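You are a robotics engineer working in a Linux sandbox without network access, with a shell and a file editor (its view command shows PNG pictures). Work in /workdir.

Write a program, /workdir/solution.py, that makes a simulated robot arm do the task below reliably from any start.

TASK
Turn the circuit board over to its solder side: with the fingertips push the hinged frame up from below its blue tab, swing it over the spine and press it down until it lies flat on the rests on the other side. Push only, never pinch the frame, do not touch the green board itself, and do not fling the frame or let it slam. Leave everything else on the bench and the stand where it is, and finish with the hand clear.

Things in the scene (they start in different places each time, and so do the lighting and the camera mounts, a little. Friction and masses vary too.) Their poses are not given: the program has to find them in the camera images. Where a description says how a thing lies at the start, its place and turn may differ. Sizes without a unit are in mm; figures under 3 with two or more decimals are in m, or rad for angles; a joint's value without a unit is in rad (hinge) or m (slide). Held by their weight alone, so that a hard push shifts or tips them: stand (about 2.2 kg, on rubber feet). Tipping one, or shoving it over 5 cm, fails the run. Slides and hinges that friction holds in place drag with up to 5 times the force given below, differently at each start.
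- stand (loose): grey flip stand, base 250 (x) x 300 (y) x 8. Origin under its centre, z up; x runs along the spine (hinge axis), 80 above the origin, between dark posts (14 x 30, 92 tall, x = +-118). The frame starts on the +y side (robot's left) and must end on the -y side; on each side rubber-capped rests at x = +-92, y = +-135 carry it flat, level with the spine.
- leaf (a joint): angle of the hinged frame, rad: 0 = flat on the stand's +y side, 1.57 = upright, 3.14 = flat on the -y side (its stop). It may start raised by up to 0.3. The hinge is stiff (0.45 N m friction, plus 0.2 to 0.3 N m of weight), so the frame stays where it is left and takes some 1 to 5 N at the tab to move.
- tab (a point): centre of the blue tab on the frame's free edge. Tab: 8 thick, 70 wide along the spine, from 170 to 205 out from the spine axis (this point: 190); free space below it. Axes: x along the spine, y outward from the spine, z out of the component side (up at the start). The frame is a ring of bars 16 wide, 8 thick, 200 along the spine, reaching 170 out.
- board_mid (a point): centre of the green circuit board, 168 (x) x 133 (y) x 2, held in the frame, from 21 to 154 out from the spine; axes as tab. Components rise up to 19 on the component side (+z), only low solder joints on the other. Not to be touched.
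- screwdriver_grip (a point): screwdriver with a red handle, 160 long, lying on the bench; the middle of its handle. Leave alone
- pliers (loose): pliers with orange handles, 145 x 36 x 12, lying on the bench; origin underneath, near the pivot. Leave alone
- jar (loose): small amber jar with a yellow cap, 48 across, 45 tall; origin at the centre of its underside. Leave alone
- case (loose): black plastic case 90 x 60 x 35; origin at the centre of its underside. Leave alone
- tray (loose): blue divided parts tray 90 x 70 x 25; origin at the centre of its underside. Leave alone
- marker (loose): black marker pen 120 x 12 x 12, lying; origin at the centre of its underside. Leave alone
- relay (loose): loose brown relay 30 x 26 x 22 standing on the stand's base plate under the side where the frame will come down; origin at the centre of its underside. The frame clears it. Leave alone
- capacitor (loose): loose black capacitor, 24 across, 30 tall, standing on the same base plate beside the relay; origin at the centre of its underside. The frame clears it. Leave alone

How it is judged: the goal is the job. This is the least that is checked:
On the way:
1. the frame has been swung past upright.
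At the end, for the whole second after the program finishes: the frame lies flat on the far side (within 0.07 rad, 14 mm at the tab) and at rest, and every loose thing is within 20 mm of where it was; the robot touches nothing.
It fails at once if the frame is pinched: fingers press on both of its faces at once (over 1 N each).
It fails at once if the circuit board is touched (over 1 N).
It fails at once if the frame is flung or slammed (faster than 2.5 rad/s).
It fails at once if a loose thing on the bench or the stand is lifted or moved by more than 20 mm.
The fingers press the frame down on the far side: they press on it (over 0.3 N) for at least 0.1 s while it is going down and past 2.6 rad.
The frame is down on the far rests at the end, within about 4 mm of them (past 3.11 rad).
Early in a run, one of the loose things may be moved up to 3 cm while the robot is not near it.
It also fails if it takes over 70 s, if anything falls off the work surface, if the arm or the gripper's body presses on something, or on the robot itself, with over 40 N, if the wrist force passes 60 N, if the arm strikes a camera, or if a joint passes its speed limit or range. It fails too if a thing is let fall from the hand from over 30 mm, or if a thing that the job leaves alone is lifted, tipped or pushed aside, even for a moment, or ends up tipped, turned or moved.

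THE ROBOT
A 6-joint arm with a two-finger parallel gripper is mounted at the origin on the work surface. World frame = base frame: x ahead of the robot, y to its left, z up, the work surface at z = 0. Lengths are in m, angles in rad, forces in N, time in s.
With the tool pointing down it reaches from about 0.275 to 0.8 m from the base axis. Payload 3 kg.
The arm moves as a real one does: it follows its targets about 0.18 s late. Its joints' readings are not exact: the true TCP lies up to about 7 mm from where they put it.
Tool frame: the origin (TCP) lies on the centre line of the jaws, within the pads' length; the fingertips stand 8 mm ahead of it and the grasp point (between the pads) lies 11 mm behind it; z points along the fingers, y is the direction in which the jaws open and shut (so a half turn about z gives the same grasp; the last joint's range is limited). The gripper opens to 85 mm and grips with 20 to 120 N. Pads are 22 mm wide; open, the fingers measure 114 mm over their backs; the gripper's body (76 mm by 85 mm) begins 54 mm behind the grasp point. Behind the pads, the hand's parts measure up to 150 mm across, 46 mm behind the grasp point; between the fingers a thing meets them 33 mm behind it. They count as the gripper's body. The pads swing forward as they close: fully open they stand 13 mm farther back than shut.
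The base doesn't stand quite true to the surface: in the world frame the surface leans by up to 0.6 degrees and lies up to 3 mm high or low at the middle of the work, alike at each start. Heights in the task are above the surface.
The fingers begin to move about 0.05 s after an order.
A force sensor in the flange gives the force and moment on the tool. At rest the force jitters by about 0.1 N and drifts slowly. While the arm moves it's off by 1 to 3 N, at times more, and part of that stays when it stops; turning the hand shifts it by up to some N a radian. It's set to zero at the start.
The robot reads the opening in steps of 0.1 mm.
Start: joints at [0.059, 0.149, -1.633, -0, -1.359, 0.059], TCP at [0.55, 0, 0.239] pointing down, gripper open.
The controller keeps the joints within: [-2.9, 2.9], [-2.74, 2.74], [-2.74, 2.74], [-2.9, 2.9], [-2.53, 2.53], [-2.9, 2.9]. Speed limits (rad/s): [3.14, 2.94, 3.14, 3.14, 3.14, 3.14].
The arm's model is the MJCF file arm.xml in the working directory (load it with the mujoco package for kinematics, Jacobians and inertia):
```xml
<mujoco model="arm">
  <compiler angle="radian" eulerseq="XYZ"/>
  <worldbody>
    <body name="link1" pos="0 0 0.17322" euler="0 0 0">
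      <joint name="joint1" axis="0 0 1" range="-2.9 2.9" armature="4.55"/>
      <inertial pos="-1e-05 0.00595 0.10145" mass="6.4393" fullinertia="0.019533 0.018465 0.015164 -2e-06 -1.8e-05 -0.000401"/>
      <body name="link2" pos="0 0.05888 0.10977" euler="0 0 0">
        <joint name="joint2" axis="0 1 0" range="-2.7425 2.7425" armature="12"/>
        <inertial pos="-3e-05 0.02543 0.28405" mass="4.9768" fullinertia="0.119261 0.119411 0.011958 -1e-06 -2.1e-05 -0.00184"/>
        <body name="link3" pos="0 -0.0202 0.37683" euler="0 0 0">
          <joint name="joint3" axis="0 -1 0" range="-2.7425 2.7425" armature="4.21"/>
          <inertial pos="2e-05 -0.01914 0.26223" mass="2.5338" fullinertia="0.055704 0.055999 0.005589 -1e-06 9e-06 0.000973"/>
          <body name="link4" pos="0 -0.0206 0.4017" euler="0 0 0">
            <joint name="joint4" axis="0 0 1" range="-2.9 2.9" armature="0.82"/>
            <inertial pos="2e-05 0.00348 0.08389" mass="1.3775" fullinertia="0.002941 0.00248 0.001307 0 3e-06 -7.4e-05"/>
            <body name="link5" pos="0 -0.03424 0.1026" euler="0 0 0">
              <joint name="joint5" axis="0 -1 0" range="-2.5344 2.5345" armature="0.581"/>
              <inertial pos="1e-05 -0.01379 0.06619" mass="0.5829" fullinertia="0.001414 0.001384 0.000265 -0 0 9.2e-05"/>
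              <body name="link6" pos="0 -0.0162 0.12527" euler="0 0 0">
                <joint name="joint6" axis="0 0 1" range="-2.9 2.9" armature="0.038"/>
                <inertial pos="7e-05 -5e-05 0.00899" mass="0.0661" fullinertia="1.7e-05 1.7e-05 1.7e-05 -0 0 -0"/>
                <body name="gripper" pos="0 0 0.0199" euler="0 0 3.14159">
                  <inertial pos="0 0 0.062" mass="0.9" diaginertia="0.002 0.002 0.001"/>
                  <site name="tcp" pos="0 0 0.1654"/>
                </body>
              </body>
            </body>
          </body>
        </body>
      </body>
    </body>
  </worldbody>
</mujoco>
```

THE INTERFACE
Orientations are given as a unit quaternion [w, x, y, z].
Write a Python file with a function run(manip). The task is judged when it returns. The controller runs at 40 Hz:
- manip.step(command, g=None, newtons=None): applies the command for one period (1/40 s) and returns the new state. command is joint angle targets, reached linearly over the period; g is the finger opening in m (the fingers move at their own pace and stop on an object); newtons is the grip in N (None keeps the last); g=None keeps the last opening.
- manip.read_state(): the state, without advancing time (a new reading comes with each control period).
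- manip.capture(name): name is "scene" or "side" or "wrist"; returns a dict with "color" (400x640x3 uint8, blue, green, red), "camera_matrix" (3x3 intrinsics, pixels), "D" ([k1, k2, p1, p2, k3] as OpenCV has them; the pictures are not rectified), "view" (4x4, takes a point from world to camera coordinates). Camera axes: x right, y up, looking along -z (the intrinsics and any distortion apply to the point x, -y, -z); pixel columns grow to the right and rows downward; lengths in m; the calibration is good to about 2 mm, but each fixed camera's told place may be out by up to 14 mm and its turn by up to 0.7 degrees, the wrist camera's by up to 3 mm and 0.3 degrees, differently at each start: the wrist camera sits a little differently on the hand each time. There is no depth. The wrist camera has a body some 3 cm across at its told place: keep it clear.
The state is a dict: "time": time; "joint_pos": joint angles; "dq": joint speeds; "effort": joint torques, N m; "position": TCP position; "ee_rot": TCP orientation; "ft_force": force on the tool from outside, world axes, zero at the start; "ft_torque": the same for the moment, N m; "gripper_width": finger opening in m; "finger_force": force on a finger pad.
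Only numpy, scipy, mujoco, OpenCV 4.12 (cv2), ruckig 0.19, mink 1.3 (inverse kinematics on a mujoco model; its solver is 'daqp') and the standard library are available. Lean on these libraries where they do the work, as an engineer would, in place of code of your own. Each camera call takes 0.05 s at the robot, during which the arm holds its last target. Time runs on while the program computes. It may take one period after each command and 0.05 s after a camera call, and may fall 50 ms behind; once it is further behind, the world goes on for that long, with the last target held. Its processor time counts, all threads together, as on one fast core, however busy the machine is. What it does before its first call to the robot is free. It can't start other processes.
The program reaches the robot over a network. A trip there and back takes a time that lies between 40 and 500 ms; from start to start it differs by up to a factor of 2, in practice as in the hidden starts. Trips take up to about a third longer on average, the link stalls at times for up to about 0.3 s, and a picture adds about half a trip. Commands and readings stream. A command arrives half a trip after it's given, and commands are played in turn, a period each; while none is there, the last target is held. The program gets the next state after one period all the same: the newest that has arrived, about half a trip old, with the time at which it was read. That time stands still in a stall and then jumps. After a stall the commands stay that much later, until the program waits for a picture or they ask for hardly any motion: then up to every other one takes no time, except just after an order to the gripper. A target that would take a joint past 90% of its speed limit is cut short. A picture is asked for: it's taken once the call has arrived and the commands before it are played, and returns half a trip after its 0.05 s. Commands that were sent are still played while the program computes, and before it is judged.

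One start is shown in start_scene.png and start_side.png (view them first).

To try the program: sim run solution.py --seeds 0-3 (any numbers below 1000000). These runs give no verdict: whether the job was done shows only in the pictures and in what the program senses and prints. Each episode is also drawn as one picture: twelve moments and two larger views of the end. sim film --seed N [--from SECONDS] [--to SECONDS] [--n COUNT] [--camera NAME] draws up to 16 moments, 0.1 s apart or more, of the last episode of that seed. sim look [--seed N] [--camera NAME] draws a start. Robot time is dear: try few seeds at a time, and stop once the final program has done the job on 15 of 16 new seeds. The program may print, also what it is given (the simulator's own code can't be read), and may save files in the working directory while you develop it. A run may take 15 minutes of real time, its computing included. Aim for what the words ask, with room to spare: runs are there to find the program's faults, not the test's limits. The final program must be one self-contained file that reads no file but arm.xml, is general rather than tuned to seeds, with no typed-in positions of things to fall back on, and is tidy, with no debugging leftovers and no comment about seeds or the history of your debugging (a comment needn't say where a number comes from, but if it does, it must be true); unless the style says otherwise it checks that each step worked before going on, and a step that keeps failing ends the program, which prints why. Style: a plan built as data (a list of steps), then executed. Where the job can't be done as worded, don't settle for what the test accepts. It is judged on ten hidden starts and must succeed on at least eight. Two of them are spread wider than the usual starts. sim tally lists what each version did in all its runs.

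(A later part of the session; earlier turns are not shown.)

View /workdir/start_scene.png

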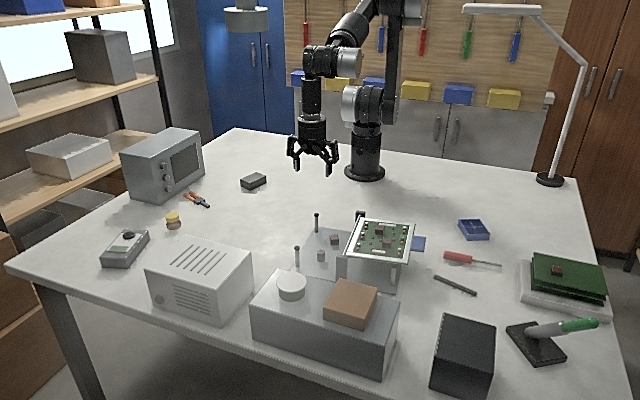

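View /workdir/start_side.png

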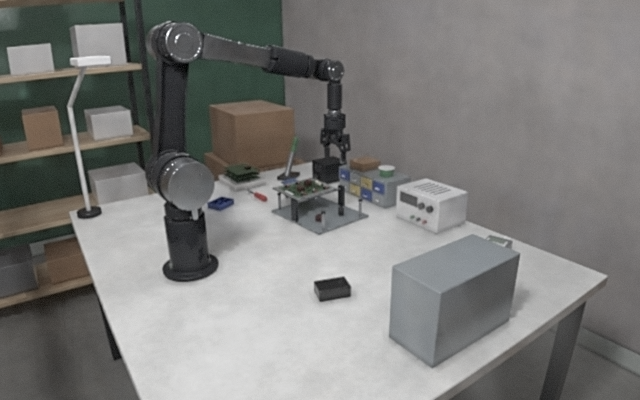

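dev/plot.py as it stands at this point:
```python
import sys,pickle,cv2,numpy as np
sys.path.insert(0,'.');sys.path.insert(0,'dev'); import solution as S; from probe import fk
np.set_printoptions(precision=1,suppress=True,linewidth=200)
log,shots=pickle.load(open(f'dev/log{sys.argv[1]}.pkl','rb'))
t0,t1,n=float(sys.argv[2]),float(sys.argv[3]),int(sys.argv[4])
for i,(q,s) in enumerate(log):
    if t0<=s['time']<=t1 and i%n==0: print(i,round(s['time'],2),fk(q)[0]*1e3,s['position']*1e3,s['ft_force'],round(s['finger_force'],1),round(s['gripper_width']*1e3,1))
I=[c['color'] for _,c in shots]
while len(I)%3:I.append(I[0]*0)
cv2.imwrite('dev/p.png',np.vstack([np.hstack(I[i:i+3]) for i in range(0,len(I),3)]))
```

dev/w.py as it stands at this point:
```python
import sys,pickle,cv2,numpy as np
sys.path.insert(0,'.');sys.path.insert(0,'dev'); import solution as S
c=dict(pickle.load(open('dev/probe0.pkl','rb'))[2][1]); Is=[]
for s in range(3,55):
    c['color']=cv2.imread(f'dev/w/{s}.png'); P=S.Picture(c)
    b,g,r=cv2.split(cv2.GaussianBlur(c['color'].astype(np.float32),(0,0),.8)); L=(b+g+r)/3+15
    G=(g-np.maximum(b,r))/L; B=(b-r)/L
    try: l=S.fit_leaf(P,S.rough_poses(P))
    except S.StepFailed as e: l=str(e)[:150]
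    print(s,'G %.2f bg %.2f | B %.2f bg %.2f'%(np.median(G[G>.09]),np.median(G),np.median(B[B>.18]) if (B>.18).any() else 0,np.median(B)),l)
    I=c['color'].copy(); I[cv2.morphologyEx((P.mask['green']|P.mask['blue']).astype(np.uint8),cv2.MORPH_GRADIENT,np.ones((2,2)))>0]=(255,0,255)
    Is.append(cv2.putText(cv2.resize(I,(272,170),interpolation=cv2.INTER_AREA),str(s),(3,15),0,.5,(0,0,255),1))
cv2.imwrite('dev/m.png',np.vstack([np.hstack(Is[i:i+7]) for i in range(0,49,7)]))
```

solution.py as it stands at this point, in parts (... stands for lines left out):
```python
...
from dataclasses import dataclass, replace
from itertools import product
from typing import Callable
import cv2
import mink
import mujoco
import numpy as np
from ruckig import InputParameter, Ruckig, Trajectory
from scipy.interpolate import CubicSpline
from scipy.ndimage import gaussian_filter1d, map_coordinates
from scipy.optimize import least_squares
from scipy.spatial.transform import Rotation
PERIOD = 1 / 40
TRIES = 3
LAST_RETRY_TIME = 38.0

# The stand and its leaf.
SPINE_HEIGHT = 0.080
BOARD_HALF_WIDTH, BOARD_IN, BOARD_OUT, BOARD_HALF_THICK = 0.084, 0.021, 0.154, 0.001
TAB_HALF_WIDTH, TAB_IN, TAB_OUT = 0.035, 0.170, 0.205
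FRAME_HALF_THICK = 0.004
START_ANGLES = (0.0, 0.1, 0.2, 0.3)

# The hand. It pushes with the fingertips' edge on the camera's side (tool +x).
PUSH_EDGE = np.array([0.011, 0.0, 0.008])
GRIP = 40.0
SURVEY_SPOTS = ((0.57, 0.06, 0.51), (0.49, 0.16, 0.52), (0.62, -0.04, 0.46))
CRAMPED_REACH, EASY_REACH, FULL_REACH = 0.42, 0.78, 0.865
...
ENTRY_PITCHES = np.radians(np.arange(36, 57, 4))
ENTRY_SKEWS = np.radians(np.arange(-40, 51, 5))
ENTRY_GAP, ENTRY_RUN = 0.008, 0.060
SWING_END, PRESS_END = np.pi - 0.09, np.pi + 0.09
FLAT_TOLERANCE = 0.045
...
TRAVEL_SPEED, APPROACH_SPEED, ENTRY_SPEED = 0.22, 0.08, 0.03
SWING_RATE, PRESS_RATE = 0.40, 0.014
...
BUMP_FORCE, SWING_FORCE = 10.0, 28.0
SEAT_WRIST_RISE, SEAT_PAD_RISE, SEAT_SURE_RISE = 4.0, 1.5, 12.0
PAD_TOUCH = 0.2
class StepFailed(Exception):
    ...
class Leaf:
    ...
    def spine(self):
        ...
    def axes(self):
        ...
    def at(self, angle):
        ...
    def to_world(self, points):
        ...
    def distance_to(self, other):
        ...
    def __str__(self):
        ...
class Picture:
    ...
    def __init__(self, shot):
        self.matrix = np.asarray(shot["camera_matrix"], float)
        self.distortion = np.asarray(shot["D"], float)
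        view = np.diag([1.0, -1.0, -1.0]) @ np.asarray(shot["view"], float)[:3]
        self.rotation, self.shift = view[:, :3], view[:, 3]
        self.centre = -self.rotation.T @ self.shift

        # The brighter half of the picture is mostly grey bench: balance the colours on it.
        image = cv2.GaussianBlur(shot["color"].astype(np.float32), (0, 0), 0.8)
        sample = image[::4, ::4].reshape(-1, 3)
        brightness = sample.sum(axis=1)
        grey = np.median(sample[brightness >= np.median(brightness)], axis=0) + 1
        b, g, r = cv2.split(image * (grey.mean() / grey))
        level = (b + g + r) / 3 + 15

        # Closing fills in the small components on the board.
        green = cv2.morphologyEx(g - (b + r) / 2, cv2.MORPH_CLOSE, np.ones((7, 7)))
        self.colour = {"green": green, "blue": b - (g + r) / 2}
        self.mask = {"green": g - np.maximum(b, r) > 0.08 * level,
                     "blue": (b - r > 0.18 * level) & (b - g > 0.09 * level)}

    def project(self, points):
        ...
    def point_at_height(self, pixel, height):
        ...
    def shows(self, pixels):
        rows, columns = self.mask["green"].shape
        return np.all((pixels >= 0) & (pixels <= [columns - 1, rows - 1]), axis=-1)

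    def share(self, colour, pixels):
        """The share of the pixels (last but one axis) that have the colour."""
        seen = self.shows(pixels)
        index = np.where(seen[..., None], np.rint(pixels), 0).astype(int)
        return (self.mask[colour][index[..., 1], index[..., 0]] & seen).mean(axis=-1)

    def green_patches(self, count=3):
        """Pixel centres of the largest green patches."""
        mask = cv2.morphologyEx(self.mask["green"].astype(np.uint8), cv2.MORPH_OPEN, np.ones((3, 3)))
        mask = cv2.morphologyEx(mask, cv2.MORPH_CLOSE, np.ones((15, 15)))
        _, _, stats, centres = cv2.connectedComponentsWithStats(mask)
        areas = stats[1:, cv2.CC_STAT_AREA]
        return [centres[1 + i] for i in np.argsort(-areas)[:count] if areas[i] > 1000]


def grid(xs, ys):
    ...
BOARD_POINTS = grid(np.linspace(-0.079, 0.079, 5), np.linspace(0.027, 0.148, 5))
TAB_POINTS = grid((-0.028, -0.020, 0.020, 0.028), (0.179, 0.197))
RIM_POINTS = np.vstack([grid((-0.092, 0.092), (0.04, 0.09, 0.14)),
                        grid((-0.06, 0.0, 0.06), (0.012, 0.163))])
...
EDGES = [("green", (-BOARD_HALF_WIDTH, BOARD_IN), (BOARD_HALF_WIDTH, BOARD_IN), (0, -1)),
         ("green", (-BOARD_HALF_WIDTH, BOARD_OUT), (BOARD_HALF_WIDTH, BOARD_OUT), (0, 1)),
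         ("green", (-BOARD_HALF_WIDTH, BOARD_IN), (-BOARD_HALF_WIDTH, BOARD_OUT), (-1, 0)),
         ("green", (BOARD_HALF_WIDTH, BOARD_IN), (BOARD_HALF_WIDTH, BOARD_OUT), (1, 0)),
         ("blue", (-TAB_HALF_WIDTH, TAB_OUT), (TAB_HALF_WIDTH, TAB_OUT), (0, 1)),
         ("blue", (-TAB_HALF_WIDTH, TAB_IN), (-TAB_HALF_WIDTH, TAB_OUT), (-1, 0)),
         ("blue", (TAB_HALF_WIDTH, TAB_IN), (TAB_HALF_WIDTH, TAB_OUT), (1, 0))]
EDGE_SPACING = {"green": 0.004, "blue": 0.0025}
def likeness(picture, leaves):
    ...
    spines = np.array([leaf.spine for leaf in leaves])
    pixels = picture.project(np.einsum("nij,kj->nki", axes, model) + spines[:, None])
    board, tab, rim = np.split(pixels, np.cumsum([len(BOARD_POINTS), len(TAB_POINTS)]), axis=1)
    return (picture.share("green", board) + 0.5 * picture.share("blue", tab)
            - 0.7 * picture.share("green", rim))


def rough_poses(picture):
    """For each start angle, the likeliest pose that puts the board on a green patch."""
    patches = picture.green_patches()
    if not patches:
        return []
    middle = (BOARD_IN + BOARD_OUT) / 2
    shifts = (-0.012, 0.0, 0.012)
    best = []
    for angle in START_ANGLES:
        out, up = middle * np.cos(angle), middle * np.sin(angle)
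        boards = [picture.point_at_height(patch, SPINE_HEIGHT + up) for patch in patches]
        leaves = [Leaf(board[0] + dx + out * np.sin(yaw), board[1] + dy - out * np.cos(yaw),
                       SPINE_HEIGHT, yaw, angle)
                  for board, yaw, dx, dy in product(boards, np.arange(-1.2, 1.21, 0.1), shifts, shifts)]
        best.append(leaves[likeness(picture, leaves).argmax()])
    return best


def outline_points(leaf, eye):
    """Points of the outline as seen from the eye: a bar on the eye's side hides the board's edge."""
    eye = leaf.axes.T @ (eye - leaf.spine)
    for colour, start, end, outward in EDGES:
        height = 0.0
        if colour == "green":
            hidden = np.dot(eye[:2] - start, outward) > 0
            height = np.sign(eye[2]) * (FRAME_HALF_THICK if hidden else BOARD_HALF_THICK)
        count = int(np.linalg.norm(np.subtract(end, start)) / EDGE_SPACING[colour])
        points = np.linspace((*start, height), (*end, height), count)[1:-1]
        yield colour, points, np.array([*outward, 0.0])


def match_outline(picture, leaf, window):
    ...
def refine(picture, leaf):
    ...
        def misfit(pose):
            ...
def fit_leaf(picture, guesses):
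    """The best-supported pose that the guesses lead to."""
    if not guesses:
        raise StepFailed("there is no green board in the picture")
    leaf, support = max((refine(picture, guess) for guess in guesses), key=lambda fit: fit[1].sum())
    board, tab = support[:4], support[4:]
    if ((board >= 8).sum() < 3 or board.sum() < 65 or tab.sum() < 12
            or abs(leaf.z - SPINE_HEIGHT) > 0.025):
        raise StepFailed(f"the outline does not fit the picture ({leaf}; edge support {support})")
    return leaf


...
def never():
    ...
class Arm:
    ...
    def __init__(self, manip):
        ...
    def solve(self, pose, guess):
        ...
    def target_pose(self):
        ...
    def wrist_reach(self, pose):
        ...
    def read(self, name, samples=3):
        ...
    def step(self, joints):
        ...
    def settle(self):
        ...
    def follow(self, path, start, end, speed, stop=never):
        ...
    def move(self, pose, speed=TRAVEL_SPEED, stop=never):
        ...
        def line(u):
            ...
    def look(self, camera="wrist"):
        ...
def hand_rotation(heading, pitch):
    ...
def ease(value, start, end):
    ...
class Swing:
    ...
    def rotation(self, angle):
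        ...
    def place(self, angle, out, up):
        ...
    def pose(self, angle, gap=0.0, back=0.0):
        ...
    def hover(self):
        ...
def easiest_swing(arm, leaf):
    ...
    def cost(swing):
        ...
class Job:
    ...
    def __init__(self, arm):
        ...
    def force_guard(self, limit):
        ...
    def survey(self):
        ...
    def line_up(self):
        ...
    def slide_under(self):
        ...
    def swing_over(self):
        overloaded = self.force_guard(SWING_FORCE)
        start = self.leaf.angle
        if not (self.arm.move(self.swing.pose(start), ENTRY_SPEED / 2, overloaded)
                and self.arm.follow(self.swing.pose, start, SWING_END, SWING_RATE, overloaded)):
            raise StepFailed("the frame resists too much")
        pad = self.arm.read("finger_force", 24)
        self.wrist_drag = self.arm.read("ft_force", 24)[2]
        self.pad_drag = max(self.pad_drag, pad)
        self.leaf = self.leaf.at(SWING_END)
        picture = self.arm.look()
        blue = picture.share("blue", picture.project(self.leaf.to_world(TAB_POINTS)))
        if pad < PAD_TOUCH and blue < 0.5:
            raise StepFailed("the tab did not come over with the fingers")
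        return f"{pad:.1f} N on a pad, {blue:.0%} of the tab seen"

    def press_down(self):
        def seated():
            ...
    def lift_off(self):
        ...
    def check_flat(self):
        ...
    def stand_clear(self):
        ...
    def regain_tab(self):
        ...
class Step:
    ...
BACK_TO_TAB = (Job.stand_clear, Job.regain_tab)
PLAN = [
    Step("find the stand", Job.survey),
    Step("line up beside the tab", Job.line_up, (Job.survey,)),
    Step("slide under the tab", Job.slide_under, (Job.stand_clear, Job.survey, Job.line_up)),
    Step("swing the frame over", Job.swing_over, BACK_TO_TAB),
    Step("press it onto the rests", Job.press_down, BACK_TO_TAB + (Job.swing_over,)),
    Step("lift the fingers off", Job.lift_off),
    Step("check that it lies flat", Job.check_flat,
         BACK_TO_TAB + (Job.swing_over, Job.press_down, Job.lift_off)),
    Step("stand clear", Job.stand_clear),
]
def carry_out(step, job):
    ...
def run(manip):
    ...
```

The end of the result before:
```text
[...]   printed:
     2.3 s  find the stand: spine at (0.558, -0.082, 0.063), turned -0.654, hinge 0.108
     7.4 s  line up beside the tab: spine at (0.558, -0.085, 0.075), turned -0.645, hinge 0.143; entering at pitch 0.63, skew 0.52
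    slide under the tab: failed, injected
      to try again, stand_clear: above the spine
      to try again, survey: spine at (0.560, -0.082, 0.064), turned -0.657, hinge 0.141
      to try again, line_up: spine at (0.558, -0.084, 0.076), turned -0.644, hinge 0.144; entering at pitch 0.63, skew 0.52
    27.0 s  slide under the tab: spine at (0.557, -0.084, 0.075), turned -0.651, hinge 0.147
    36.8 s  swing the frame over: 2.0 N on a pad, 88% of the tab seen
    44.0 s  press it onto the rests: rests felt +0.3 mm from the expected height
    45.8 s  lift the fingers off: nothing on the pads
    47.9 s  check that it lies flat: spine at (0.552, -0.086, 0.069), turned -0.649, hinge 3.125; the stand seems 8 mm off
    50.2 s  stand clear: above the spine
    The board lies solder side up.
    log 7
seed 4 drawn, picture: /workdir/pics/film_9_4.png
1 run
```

```bash
cd /workdir; cat > dev/marg.py <<'E'
import sys,pickle,cv2,numpy as np
sys.path.insert(0,'.');sys.path.insert(0,'dev'); import solution as S
from dataclasses import replace
for k in range(2,8):
    log,shots=pickle.load(open(f'dev/log{k}.pkl','rb')); l=None
    F=np.array([s['ft_force'] for q,s in log]);pad=np.array([s['finger_force'] for q,s in log]);T=np.array([s['time'] for q,s in log])
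    i=np.argmax(pad>.3); print('log',k,'lift force',np.linalg.norm(F[i:i+150]-F[i-10],axis=1).max().round(1),'pad',pad[i:i+200].max().round(1),'free pad max',pad[:i-5].max().round(2),'max stall',np.diff(T).max().round(2))
    for n,(j,c) in enumerate(shots):
        P=S.Picture(c)
        if P.centre[2]>.62 and n>0 and abs(P.centre[0]-.6)>.3: continue
        G=S.rough_poses(P) if l is None else [l,l.at(np.pi)]
        f,sup=max((S.refine(P,g) for g in G),key=lambda f:f[1].sum())
        if n<2:l=f
        print('   ',n,f,sup[:4],sup[:4].sum(),sup[4:].sum())
E
python dev/marg.py; sim film --seed 4 --from 0 --to 51 --n 2 --camera side
```

View /workdir/pics/film_9_4.png

```text
log 2 lift force 7.8 pad 2.4 free pad max 0.0 max stall 0.46
    0 spine at (0.549, 0.140, 0.076), turned -0.475, hinge 0.235 [40 40 20 31] 131 48
    1 spine at (0.553, 0.138, 0.077), turned -0.473, hinge 0.256 [25 39 28 19] 111 48
    2 spine at (0.552, 0.137, 0.076), turned -0.474, hinge 0.256 [19 39 31 15] 104 44
    3 spine at (0.548, 0.136, 0.077), turned -0.474, hinge 3.043 [ 0 22  0 31] 53 47
    4 spine at (0.549, 0.136, 0.074), turned -0.472, hinge 3.129 [39 40 31 22] 132 46
log 3 lift force 5.9 pad 1.9 free pad max 0.0 max stall 0.52
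    0 spine at (0.576, -0.180, 0.073), turned 0.151, hinge 0.290 [21 40 20 31] 112 48
    1 spine at (0.570, -0.175, 0.077), turned 0.150, hinge 0.297 [18 39 19 24] 100 48
    2 spine at (0.570, -0.176, 0.077), turned 0.151, hinge 0.299 [17 40 10 17] 84 48
    3 spine at (0.570, -0.177, 0.072), turned 0.147, hinge 3.012 [ 0 20  0  7] 27 48
    4 spine at (0.569, -0.177, 0.075), turned 0.152, hinge 3.131 [40 40 31 31] 142 48
log 4 lift force 6.1 pad 1.5 free pad max 0.0 max stall 0.43
    0 spine at (0.611, -0.012, 0.079), turned 0.046, hinge -0.044 [40 40 19 31] 130 48
    1 spine at (0.606, -0.010, 0.078), turned 0.044, hinge 0.019 [23 40 30 22] 115 48
    2 spine at (0.606, -0.010, 0.078), turned 0.045, hinge 0.020 [22 40 31 21] 114 48
    3 spine at (0.604, -0.013, 0.072), turned 0.044, hinge 3.005 [ 0 25  1  8] 34 48
    4 spine at (0.604, -0.012, 0.076), turned 0.050, hinge 3.134 [40 40 31 31] 142 48
log 5 lift force 8.9 pad 2.9 free pad max 0.0 max stall 0.43
    0 spine at (0.583, -0.152, 0.070), turned -0.103, hinge 0.136 [23 29 18 23] 93 45
    1 spine at (0.578, -0.153, 0.079), turned -0.098, hinge 0.143 [19 40 19 20] 98 48
    2 spine at (0.577, -0.153, 0.078), turned -0.100, hinge 0.150 [19 40 14 17] 90 48
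    3 spine at (0.572, -0.164, 0.071), turned -0.067, hinge 0.738 [25  0  2  4] 31 8
    6 spine at (0.573, -0.154, 0.070), turned -0.100, hinge 2.997 [ 0 16  0  5] 21 48
    7 spine at (0.575, -0.154, 0.076), turned -0.095, hinge 3.131 [40 40 31 31] 142 37
log 6 lift force 11.0 pad 3.1 free pad max 0.0 max stall 0.35
    0 spine at (0.548, 0.095, 0.075), turned 0.654, hinge 0.153 [40 36 19 31] 126 41
    1 spine at (0.546, 0.095, 0.077), turned 0.651, hinge 0.204 [19 34 26 22] 101 48
    2 spine at (0.546, 0.096, 0.076), turned 0.654, hinge 0.208 [16 40 29 19] 104 48
    3 spine at (0.544, 0.094, 0.070), turned 0.655, hinge 3.010 [ 0 30  7  7] 44 48
    4 spine at (0.545, 0.093, 0.074), turned 0.661, hinge 3.061 [40 40 31 31] 142 48
    5 spine at (0.546, 0.093, 0.069), turned 0.657, hinge 3.052 [40 40 31 31] 142 48
    8 spine at (0.545, 0.094, 0.074), turned 0.653, hinge 3.060 [ 0 31  7  7] 45 48
    9 spine at (0.545, 0.093, 0.074), turned 0.661, hinge 3.139 [40 40 31 31] 142 47
log 7 lift force 9.0 pad 3.0 free pad max 0.19 max stall 0.43
    0 spine at (0.558, -0.082, 0.063), turned -0.654, hinge 0.108 [25 30 21 31] 107 48
    1 spine at (0.559, -0.084, 0.076), turned -0.644, hinge 0.145 [25 38 22 17] 102 48
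    2 spine at (0.558, -0.085, 0.075), turned -0.645, hinge 0.143 [28 40 21 20] 109 48
    3 spine at (0.557, -0.084, 0.075), turned -0.652, hinge 0.148 [21 39 31 19] 110 48
    4 spine at (0.560, -0.082, 0.064), turned -0.657, hinge 0.141 [23 32 20 29] 104 48
    5 spine at (0.558, -0.084, 0.076), turned -0.644, hinge 0.144 [29 38 24 18] 109 48
    6 spine at (0.557, -0.084, 0.075), turned -0.651, hinge 0.147 [20 39 31 19] 109 48
    7 spine at (0.552, -0.079, 0.076), turned -0.649, hinge 3.064 [ 0 19  0 18] 37 48
    8 spine at (0.552, -0.086, 0.069), turned -0.649, hinge 3.125 [40 40 31 31] 142 48
picture: /workdir/pics/part_1_4.png
```

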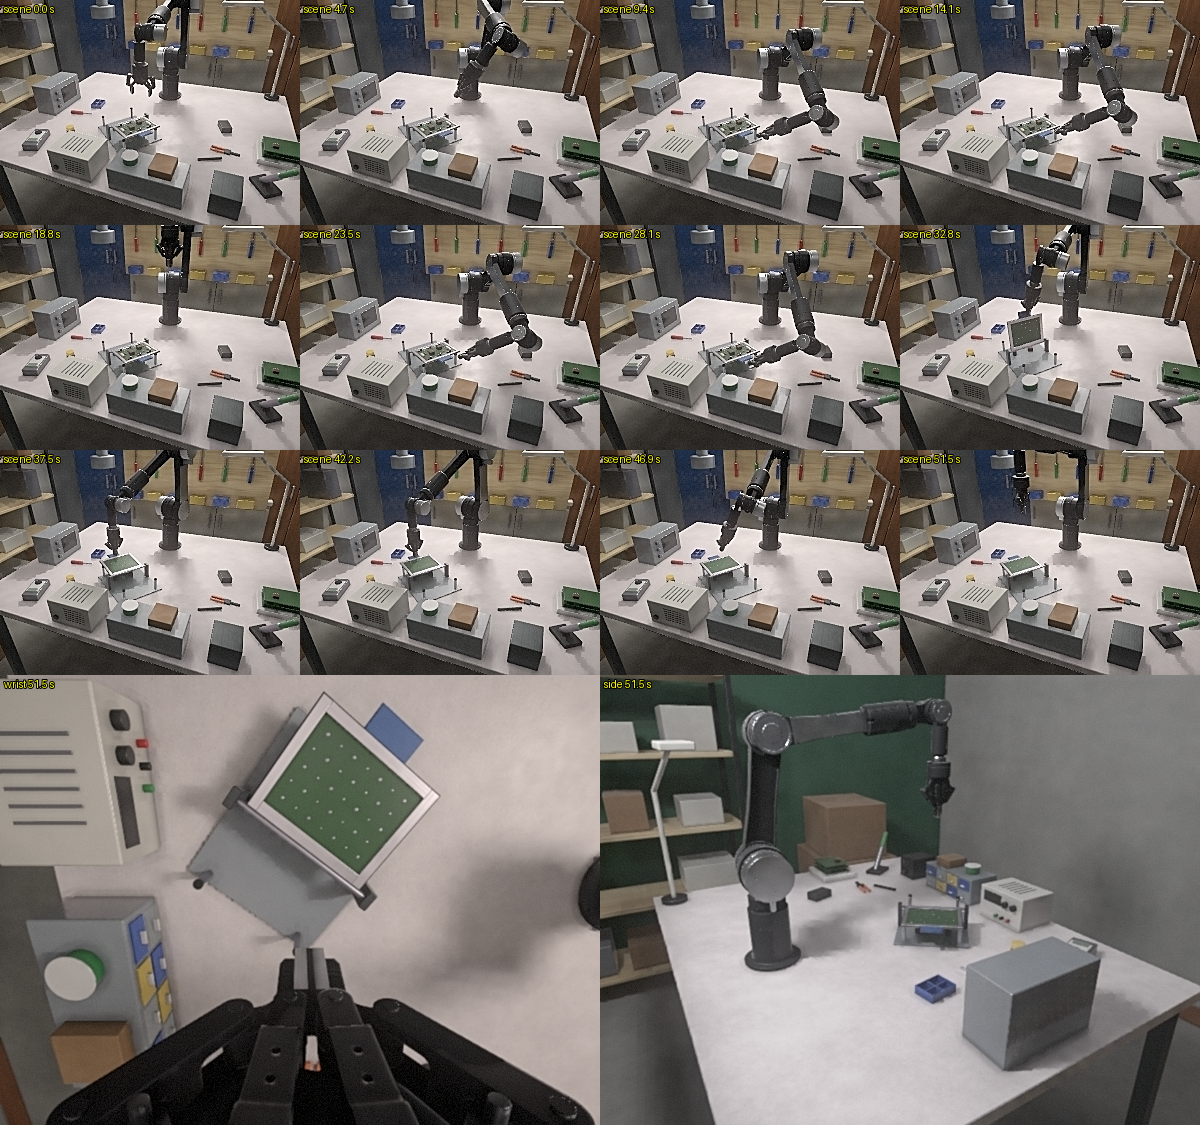

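```bash
cd /workdir; python -c "
import cv2,numpy as np
I=cv2.imread('pics/part_1_4.png');print(I.shape)
a=I[:,:I.shape[1]//2];b=I[:,I.shape[1]//2:]
cv2.imwrite('dev/m.png',cv2.resize(np.hstack([a,b,np.clip(cv2.absdiff(a,b).astype(int)*4,0,255).astype(np.uint8)]),None,fx=1900/1.5/I.shape[1],fy=1900/1.5/I.shape[1],interpolation=cv2.INTER_CUBIC))"
python dev/plot.py 6 10 20 8 | cut -c1-110
```

View /workdir/dev/m.png

```text
(450, 1200, 3)
376 10.21 [423.8 255.8  91.8] [423.8 255.8  91.8] [ 2.8  1.8 -2.8] 0.0 0.0
384 10.41 [423.8 255.6  92.7] [423.8 255.8  91.7] [ 2.7  2.  -2.9] 0.0 0.0
392 10.61 [423.9 255.3  94.7] [423.7 255.6  91.6] [ 2.8  1.7 -3.2] 0.0 0.0
400 10.8 [423.9 255.   97.3] [423.4 255.1  91.3] [ 3.   1.7 -3.2] 0.0 0.0
408 11.01 [423.9 254.7  99.2] [423.7 255.6  94.2] [ 3.   1.5 -3.9] 0.0 0.0
416 11.21 [423.9 254.6 100. ] [424.  255.1  98.1] [ 3.  2. -3.] 0.0 0.0
424 11.39 [423.9 254.6 100.1] [424.1 254.5  99.5] [ 2.9  1.8 -3.2] 0.0 0.0
432 11.61 [424.1 254.4 102.2] [424.1 254.4  99.9] [ 2.9  1.8 -3.1] 0.0 0.0
440 11.8 [424.9 253.4 110.6] [424.1 254.3 100.7] [ 3.9  0.8 -9.9] 2.2 0.0
448 12.01 [426.7 251.  125. ] [424.5 253.8 107.9] [  3.7   0.3 -10.2] 2.3 0.0
456 12.21 [429.5 247.3 141.1] [426.6 251.7 121.5] [  2.2  -0.  -10.8] 2.4 0.0
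464 12.41 [433.1 242.6 156.5] [429.7 248.5 137.9] [  1.6  -0.1 -10.2] 2.5 0.0
472 12.61 [437.6 236.8 171.3] [432.8 244.3 153. ] [  4.2   1.8 -10.9] 2.6 -0.0
480 12.81 [442.8 230.  185.2] [436.7 238.7 167.7] [  4.4   2.1 -11.9] 2.7 -0.0
488 12.99 [448.7 222.3 198.1] [441.  232.3 181. ] [  5.7   4.8 -10.6] 2.9 0.0
496 13.21 [455.  214.1 209.9] [446.5 223.2 195.5] [ 2.8  4.  -9.6] 3.0 0.0
504 13.41 [461.8 205.2 220.7] [452.3 215.4 206.6] [ 0.7 11.  -3.5] 3.1 0.0
512 13.6 [469.2 195.6 230.6] [457.4 205.9 215.4] [ 0.4 10.7 -3.6] 3.1 -0.0
520 13.81 [477.  185.4 239.6] [464.7 196.1 226. ] [-0.  10.9 -2.3] 3.0 -0.0
528 14.0 [485.2 174.7 247.5] [472.  186.7 234.9] [ 0.  10.6 -1.4] 3.0 -0.0
536 14.21 [493.7 163.6 254.3] [480.2 175.8 243.4] [ 0.1 10.6  0.5] 3.0 -0.0
544 14.4 [502.5 152.1 260. ] [488.2 165.3 250.3] [0.5 9.2 0.5] 2.9 -0.0
552 14.6 [511.6 140.2 264.5] [496.7 154.  256.3] [-1.2  9.2  1.4] 2.9 -0.0
560 14.81 [520.8 128.2 267.8] [505.9 141.8 261.4] [0.  8.3 1.9] 2.8 -0.0
568 15.0 [530.1 116.  269.8] [514.3 130.5 265.4] [ 2.4  8.3 -4.3] 2.7 -0.0
576 15.21 [539.5 103.8 270.7] [523.  117.7 270. ] [ 0.9  6.  -7.8] 2.6 0.0
584 15.41 [548.9  91.6 270.2] [532.6 105.6 271.5] [-4.   4.3 -4.4] 2.6 0.0
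592 15.61 [558.2  79.4 268.6] [542.7  93.6 271.8] [-4.7  3.3 -2.9] 2.5 0.0
600 15.81 [567.3  67.5 265.7] [551.9  81.5 270.8] [-5.6  3.1 -1.3] 2.5 0.0
608 16.0 [576.3  55.8 261.6] [560.8  70.  268.7] [-5.5  3.4 -0. ] 2.4 0.0
616 16.21 [584.9  44.5 256.3] [570.3  57.8 265.2] [-4.4  3.1  1.3] 2.4 0.0
624 16.41 [593.3  33.6 249.9] [579.3  46.4 260.6] [-4.8  2.4  2.6] 2.3 0.0
632 16.61 [601.3  23.1 242.4] [587.9  35.3 254.8] [-3.5  1.7  2.8] 2.3 0.0
640 16.81 [608.9  13.2 233.8] [596.2  24.6 247.9] [-3.5  2.2  4.7] 2.2 0.0
648 17.01 [616.    4.  224.2] [604.2  14.5 239.9] [-2.4  1.4  4.3] 2.2 0.0
656 17.19 [622.6  -4.6 213.7] [612.3   6.3 230.4] [-1.5  1.6  5.2] 2.2 0.0
664 17.4 [628.6 -12.5 202.3] [618.8  -2.4 219.3] [3.3 3.5 6.2] 2.2 -0.0
672 17.6 [634.1 -19.6 190.2] [625.  -10.7 208.4] [3.3 2.7 6.7] 2.2 -0.0
680 17.81 [638.9 -26.  177.3] [630.9 -18.5 196. ] [3.2 2.4 6. ] 2.1 -0.0
688 18.01 [643.1 -31.4 163.8] [635.9 -25.2 183.3] [3. 1. 6.] 2.1 -0.0
696 18.21 [646.7 -36.  149.9] [640.3 -31.  170. ] [3.2 0.7 5.9] 2.1 -0.0
704 18.41 [649.5 -39.8 135.5] [644.2 -36.  156.4] [ 2.7 -0.7  5.2] 2.1 -0.0
712 18.61 [651.6 -42.5 121.2] [647.7 -40.  142.7] [-1.5 -1.4  5.5] 2.0 0.0
720 18.81 [652.7 -43.9 110.5] [652.4 -42.3 127.8] [-3.1  1.2  3.9] 2.0 0.0
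728 18.99 [653.1 -44.4 105.7] [654.  -44.1 115.4] [ 2.8 -2.1  4.2] 2.0 0.0
736 19.2 [653.1 -44.4 105.3] [654.1 -44.3 107.9] [ 4.8 -0.3  4.8] 2.0 -0.0
744 19.68 [653.1 -44.4 105.3] [653.5 -44.1 105.5] [6.6 1.4 4.6] 2.0 -0.0
752 19.88 [653.1 -44.5 105.2] [653.4 -44.1 105.3] [6.4 1.7 4.7] 2.0 -0.0
```

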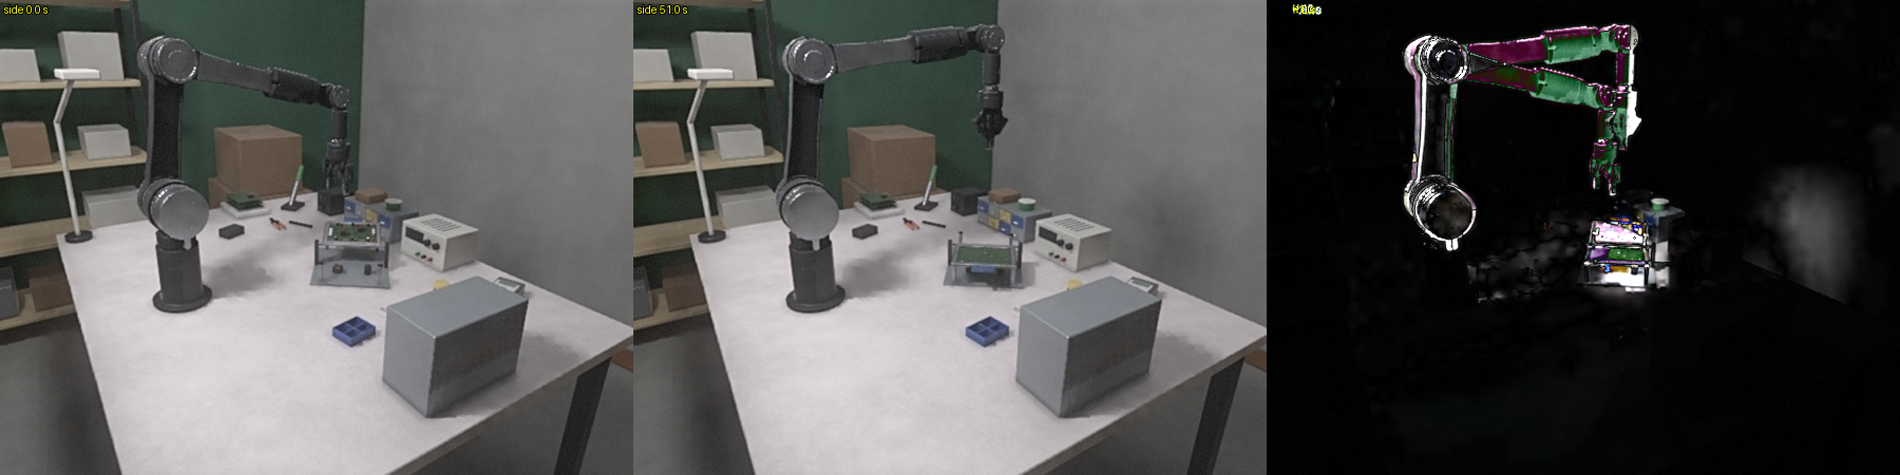

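```bash
cd /workdir; sed -i 's/board.sum() < 65/board.sum() < 55/' solution.py; python -m pyflakes solution.py 2>/dev/null; md5sum solution.py; sim run solution.py --seeds 1000-1003
```

```text
08fe220c3fd043ccf71d1fe64571fb50  solution.py
seed 1000: ran (38.58 s, 0.63 s of it while the program computed)
  peaks (forces smoothed over 0.04 s; joint_speed as a share of its limit): {'wrist_N': 16.86, 'joint_speed': 0.38}
  printed:
     2.3 s  find the stand: spine at (0.504, -0.098, 0.068), turned -0.354, hinge 0.039
     7.6 s  line up beside the tab: spine at (0.500, -0.097, 0.078), turned -0.361, hinge 0.070; entering at pitch 0.63, skew 0.00
    12.2 s  slide under the tab: spine at (0.500, -0.096, 0.078), turned -0.364, hinge 0.072
    22.2 s  swing the frame over: 2.1 N on a pad, 100% of the tab seen
    30.7 s  press it onto the rests: rests felt -2.8 mm from the expected height
    32.6 s  lift the fingers off: nothing on the pads
    34.8 s  check that it lies flat: spine at (0.497, -0.098, 0.074), turned -0.354, hinge 3.129; the stand seems 5 mm off
    37.2 s  stand clear: above the spine
    The board lies solder side up.
seed 1001: ran (37.45 s, 0.51 s of it while the program computed)
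  peaks (forces smoothed over 0.04 s; joint_speed as a share of its limit): {'wrist_N': 15.02, 'joint_speed': 0.37}
  printed:
    find the stand: failed, the outline does not fit the picture (spine at (0.583, 0.654, 0.076), turned 1.560, hinge -0.215; edge support [22 29 10  0  0  0  0])
     4.5 s  find the stand: spine at (0.496, -0.090, 0.073), turned 0.218, hinge 0.289
     8.1 s  line up beside the tab: spine at (0.493, -0.085, 0.076), turned 0.214, hinge 0.301; entering at pitch 0.63, skew 0.00
    12.2 s  slide under the tab: spine at (0.492, -0.086, 0.076), turned 0.206, hinge 0.299
    21.6 s  swing the frame over: 2.2 N on a pad, 100% of the tab seen
    29.4 s  press it onto the rests: rests felt -0.9 mm from the expected height
    31.4 s  lift the fingers off: nothing on the pads
    33.7 s  check that it lies flat: spine at (0.490, -0.088, 0.073), turned 0.229, hinge 3.136; the stand seems 4 mm off
    36.0 s  stand clear: above the spine
    The board lies solder side up.
seed 1002: ran (37.29 s, 0.77 s of it while the program computed)
  peaks (forces smoothed over 0.04 s; joint_speed as a share of its limit): {'wrist_N': 14.98, 'joint_speed': 0.38}
  printed:
     2.3 s  find the stand: spine at (0.521, -0.045, 0.072), turned -0.398, hinge 0.052
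     7.5 s  line up beside the tab: spine at (0.523, -0.042, 0.077), turned -0.401, hinge 0.111; entering at pitch 0.63, skew 0.26
    11.9 s  slide under the tab: spine at (0.521, -0.042, 0.077), turned -0.405, hinge 0.115
    21.7 s  swing the frame over: 1.3 N on a pad, 100% of the tab seen
    29.6 s  press it onto the rests: rests felt -1.6 mm from the expected height
    31.4 s  lift the fingers off: nothing on the pads
    33.5 s  check that it lies flat: spine at (0.519, -0.044, 0.075), turned -0.398, hinge 3.139; the stand seems 3 mm off
    35.9 s  stand clear: above the spine
    The board lies solder side up.
seed 1003: ran (35.7 s, 0.42 s of it while the program computed)
  peaks (forces smoothed over 0.04 s; joint_speed as a share of its limit): {'wrist_N': 16.28, 'joint_speed': 0.38}
  printed:
     2.3 s  find the stand: spine at (0.474, -0.015, 0.077), turned -0.085, hinge -0.021
     6.0 s  line up beside the tab: spine at (0.475, -0.014, 0.075), turned -0.088, hinge 0.046; entering at pitch 0.63, skew 0.00
    10.2 s  slide under the tab: spine at (0.474, -0.014, 0.075), turned -0.088, hinge 0.046
    20.3 s  swing the frame over: 1.9 N on a pad, 88% of the tab seen
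    27.8 s  press it onto the rests: rests felt -0.4 mm from the expected height
    29.8 s  lift the fingers off: nothing on the pads
    32.0 s  check that it lies flat: spine at (0.471, -0.015, 0.075), turned -0.085, hinge 3.143; the stand seems 3 mm off
    34.3 s  stand clear: above the spine
    The board lies solder side up.
seed 1000 drawn, picture: /workdir/pics/film_13_1000.png
seed 1001 drawn, picture: /workdir/pics/film_13_1001.png
seed 1002 drawn, picture: /workdir/pics/film_13_1002.png
seed 1003 drawn, picture: /workdir/pics/film_13_1003.png
4 run
```

```bash
cd /workdir; (cat solution.py; echo 'del PLAN[1:]; TRIES=1; PLAN.append(Step("end",lambda j:0))'; cat dev/rec.txt) > dev/try.py; sim run dev/try.py --seeds 1001 | grep -E 'log|find'
cat > dev/o4.py <<'E'
import sys,pickle,cv2,numpy as np
sys.path.insert(0,'.'); import solution as S
c=pickle.load(open('dev/log8.pkl','rb'))[1][0][1]; P=S.Picture(c)
print(P.green_patches())
for l in S.rough_poses(P): print(l,S.likeness(P,[l]))
l=S.Leaf(.496,-.09,.073,.218,.289); print(S.likeness(P,[l]),*S.refine(P,l))
M=np.dstack([P.mask['blue'],P.mask['green'],0*P.mask['blue']]).astype(np.uint8)*255
cv2.imwrite('dev/p.png',cv2.resize(np.hstack([c['color'],M]),None,fx=1.5,fy=1.5))
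E
python dev/o4.py
```

View /workdir/dev/p.png

```text
    find the stand: failed, the outline does not fit the picture (spine at (0.583, 0.654, 0.076), turned 1.560, hinge -0.215; edge support [22 29 10  0  0  0  0])
    Stopped: could not find the stand.
    log 8
[array([ 30.95396091, 177.18184156]), array([373.09694501, 186.25498982])]
spine at (0.468, 0.537, 0.080), turned -0.300, hinge 0.000 [0.56]
spine at (0.578, 0.593, 0.080), turned 1.200, hinge 0.100 [0.62666667]
spine at (0.583, 0.569, 0.080), turned 1.000, hinge 0.200 [0.605]
spine at (0.561, 0.537, 0.080), turned 0.800, hinge 0.300 [0.57]
[0.3825] spine at (0.495, -0.091, 0.070), turned 0.218, hinge 0.287 [22 28 29 31 26 11 11]
```

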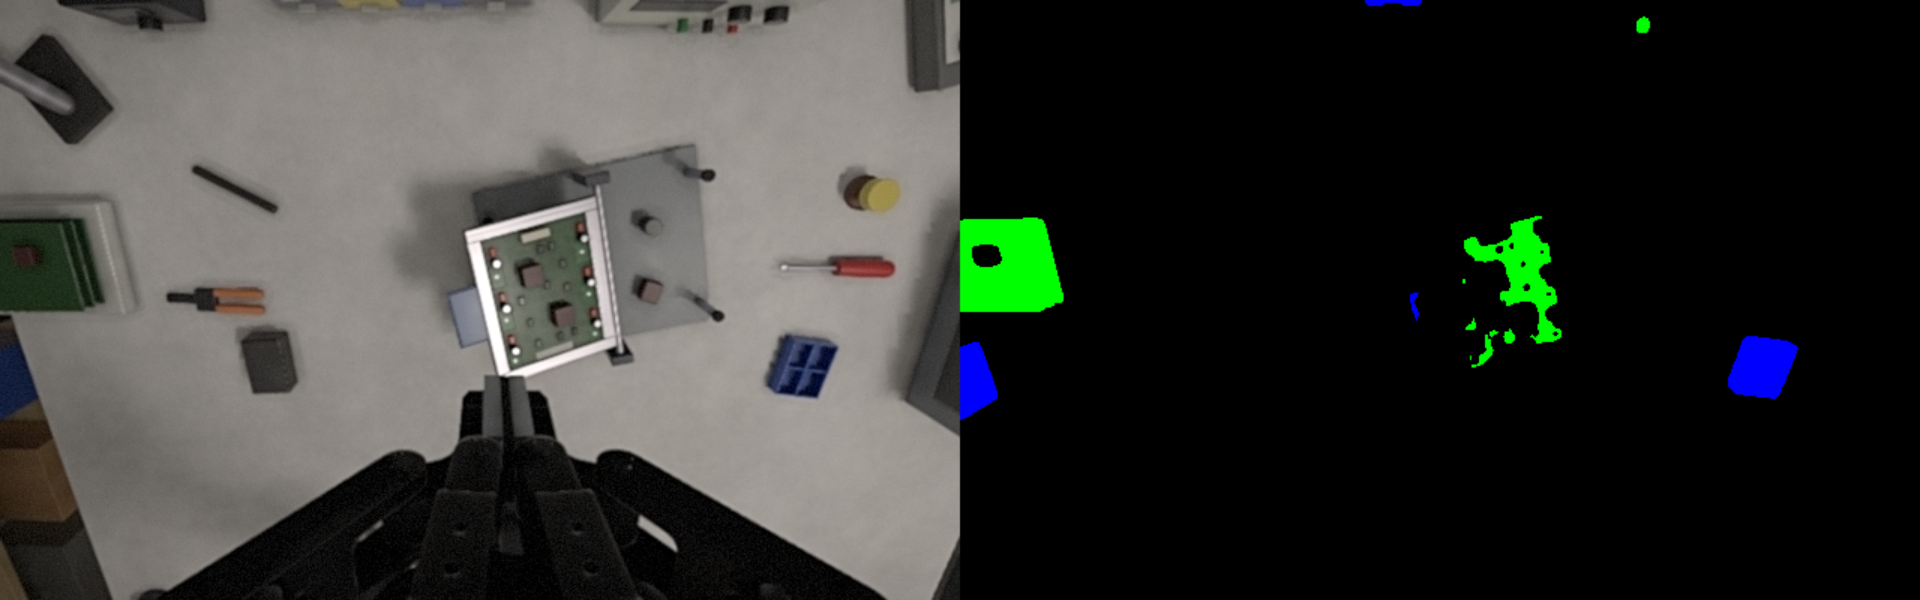

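```bash
cd /workdir; python - <<'E'
s=open('solution.py').read()
def rep(a,b):
    global s
    assert s.count(a)==1,a
    s=s.replace(a,b)
rep('''        self.mask = {"green": g - np.maximum(b, r) > 0.08 * level,
                     "blue": (b - r > 0.18 * level) & (b - g > 0.09 * level)}
''','''        # Strengths run from 0 for grey to 1 for a clear colour; glare leaves them in between.
        self.strength = {"green": np.clip((g - np.maximum(b, r)) / (0.09 * level), 0, 1),
                         "blue": np.clip((b - np.maximum(g, r)) / (0.10 * level), 0, 1)}
''')
rep('self.mask["green"].shape','self.strength["green"].shape')
rep('"""The share of the pixels (last but one axis) that have the colour."""','"""The mean strength of the colour over the pixels (last but one axis)."""')
rep('(self.mask[colour][index[..., 1], index[..., 0]] & seen)','(self.strength[colour][index[..., 1], index[..., 0]] * seen)')
a=s.index('    def green_patches'); b=s.index('def grid(')
s=s[:a]+'''    def green_patches(self):
        """Pixel centres of the largest patches of clear green and of faint green."""
        patches = []
        for least in (0.9, 0.4):
            mask = (self.strength["green"] > least).astype(np.uint8)
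            mask = cv2.morphologyEx(mask, cv2.MORPH_OPEN, np.ones((3, 3)))
            mask = cv2.morphologyEx(mask, cv2.MORPH_CLOSE, np.ones((15, 15)))
            _, _, stats, centres = cv2.connectedComponentsWithStats(mask)
            areas = stats[1:, cv2.CC_STAT_AREA]
            for i in np.argsort(-areas)[:3]:
                if areas[i] > 1000 and all(np.linalg.norm(centres[1 + i] - p) > 5 for p in patches):
                    patches.append(centres[1 + i])
        return patches


'''+s[b:]
a=s.index('def rough_poses'); b=s.index('def outline_points')
s=s[:a]+'''def rough_poses(picture):
    """For each green patch and start angle, the likeliest pose that puts the board there."""
    middle = (BOARD_IN + BOARD_OUT) / 2
    shifts = (-0.012, 0.0, 0.012)
    best = []
    for patch, angle in product(picture.green_patches(), START_ANGLES):
        out, up = middle * np.cos(angle), middle * np.sin(angle)
        board = picture.point_at_height(patch, SPINE_HEIGHT + up)
        leaves = [Leaf(board[0] + dx + out * np.sin(yaw), board[1] + dy - out * np.cos(yaw),
                       SPINE_HEIGHT, yaw, angle)
                  for yaw, dx, dy in product(np.arange(-1.2, 1.21, 0.1), shifts, shifts)]
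        best.append(leaves[likeness(picture, leaves).argmax()])
    return best


'''+s[b:]
rep("START_ANGLES = (0.0, 0.1, 0.2, 0.3)","START_ANGLES = (0.03, 0.15, 0.27)")
rep('''f"{pad:.1f} N on a pad, {blue:.0%} of the tab seen"''','''f"{pad:.1f} N on a pad, blueness at the tab {blue:.0%}"''')
rep("pad < PAD_TOUCH and blue < 0.5","pad < PAD_TOUCH and blue < 0.6")
open('solution.py','w').write(s)
E
sed -i "s/P.mask\['green'\]|P.mask\['blue'\]/(P.strength['green']>.4)/" dev/w.py
python dev/w.py | sed 's/G .* bg -0.[0-9]* //' | grep -v '^[0-9]* spine'
cat > dev/o5.py <<'E'
import sys,pickle,cv2,numpy as np,time
sys.path.insert(0,'.'); import solution as S
for k in range(0,9):
    shots=pickle.load(open(f'dev/log{k}.pkl','rb'))[1]
    for n,(j,c) in enumerate(shots[:2]):
      for glare in(0,1):
        c=dict(c)
        if glare: c['color']=(255*np.clip((c['color']/255.)**2.2*.8+.22,0,1)**(1/2.2)).astype(np.uint8)
        t=time.process_time();P=S.Picture(c);G=S.rough_poses(P)
        try: l=S.fit_leaf(P,G)
        except S.StepFailed as e: l=e
        print(k,n,'haze' if glare else '    ',len(G),l,round(time.process_time()-t,2))
E
python dev/o5.py
```

```text
6 the outline does not fit the picture (spine at (0.443, -0.082, 0.049), turned -0.008, hinge 0.377; edge support [23 40 13 18  3  5  4])
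7 the outline does not fit the picture (spine at (0.568, 0.137, 0.074), turned 0.060, hinge 0.081; edge support [40 18 20 31  0  8  0])
8 the outline does not fit the picture (spine at (0.583, 0.182, 0.075), turned 0.070, hinge 0.060; edge support [40  5 20 17  0  0  0])
12 the outline does not fit the picture (spine at (0.449, 0.136, 0.062), turned 0.261, hinge 0.236; edge support [26  1  0 31 16 10  0])
13 the outline does not fit the picture (spine at (0.578, 0.100, 0.077), turned -0.082, hinge 0.211; edge support [38 20 19 31  0  5  2])
15 the outline does not fit the picture (spine at (0.548, 0.140, 0.076), turned -0.478, hinge 0.252; edge support [40 13 17 31  0  0  0])
21 the outline does not fit the picture (spine at (0.555, 0.087, 0.075), turned -0.338, hinge 0.194; edge support [40 38 31 31  0  9  1])
28 the outline does not fit the picture (spine at (0.517, 0.139, 0.073), turned 0.140, hinge 0.239; edge support [40 28 31 29  0  8  0])
29 the outline does not fit the picture (spine at (0.461, 0.177, -0.020), turned 0.392, hinge 0.757; edge support [26 12 13  0 20  0 11])
45 the outline does not fit the picture (spine at (0.476, -0.110, 0.041), turned 0.349, hinge 0.405; edge support [25 38  9 23 26 11 11])
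0 0      3 spine at (0.572, -0.069, 0.074), turned -0.339, hinge -0.005 0.39
0 0 haze 0 there is no green board in the picture 0.03
0 1      6 spine at (0.571, -0.069, 0.075), turned -0.335, hinge 0.047 0.74
0 1 haze 6 spine at (0.571, -0.071, 0.074), turned -0.332, hinge 0.035 0.53
1 0      3 spine at (0.572, -0.069, 0.074), turned -0.339, hinge -0.005 0.35
1 0 haze 0 there is no green board in the picture 0.02
1 1      6 spine at (0.571, -0.070, 0.075), turned -0.335, hinge 0.047 0.46
1 1 haze 6 spine at (0.571, -0.071, 0.073), turned -0.332, hinge 0.035 0.43
2 0      6 spine at (0.549, 0.140, 0.076), turned -0.475, hinge 0.234 0.65
2 0 haze 0 there is no green board in the picture 0.01
2 1      6 spine at (0.553, 0.138, 0.077), turned -0.473, hinge 0.256 0.68
2 1 haze 3 spine at (0.552, 0.138, 0.077), turned -0.478, hinge 0.259 0.44
3 0      6 spine at (0.576, -0.180, 0.073), turned 0.151, hinge 0.290 0.78
3 0 haze 0 there is no green board in the picture 0.02
3 1      3 spine at (0.570, -0.176, 0.077), turned 0.151, hinge 0.296 0.39
3 1 haze 3 the outline does not fit the picture (spine at (0.564, -0.215, 0.048), turned 0.149, hinge 0.200; edge support [19 28  8  1 26 11  0]) 0.46
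4 0      6 spine at (0.611, -0.012, 0.079), turned 0.046, hinge -0.045 0.82
4 0 haze 0 there is no green board in the picture 0.02
4 1      6 spine at (0.606, -0.010, 0.078), turned 0.044, hinge 0.019 0.52
4 1 haze 3 the outline does not fit the picture (spine at (0.958, -0.036, 0.077), turned 0.947, hinge 0.069; edge support [0 0 0 0 0 0 0]) 0.14
5 0      6 spine at (0.583, -0.153, 0.070), turned -0.103, hinge 0.135 1.02
5 0 haze 0 there is no green board in the picture 0.02
5 1      3 spine at (0.578, -0.153, 0.079), turned -0.098, hinge 0.143 0.4
5 1 haze 3 spine at (0.579, -0.156, 0.077), turned -0.091, hinge 0.135 0.45
6 0      6 spine at (0.548, 0.095, 0.075), turned 0.654, hinge 0.152 0.68
6 0 haze 0 there is no green board in the picture 0.02
6 1      3 spine at (0.546, 0.095, 0.077), turned 0.651, hinge 0.204 0.42
6 1 haze 0 there is no green board in the picture 0.02
7 0      6 spine at (0.558, -0.082, 0.063), turned -0.654, hinge 0.107 0.7
7 0 haze 0 there is no green board in the picture 0.02
7 1      6 spine at (0.559, -0.084, 0.076), turned -0.644, hinge 0.145 0.5
7 1 haze 6 the outline does not fit the picture (spine at (0.555, -0.090, 0.071), turned -0.649, hinge 0.151; edge support [22  1 17 13 26  2 11]) 0.46
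8 0      9 spine at (0.494, -0.091, 0.070), turned 0.218, hinge 0.287 1.16
8 0 haze 0 there is no green board in the picture 0.02
```

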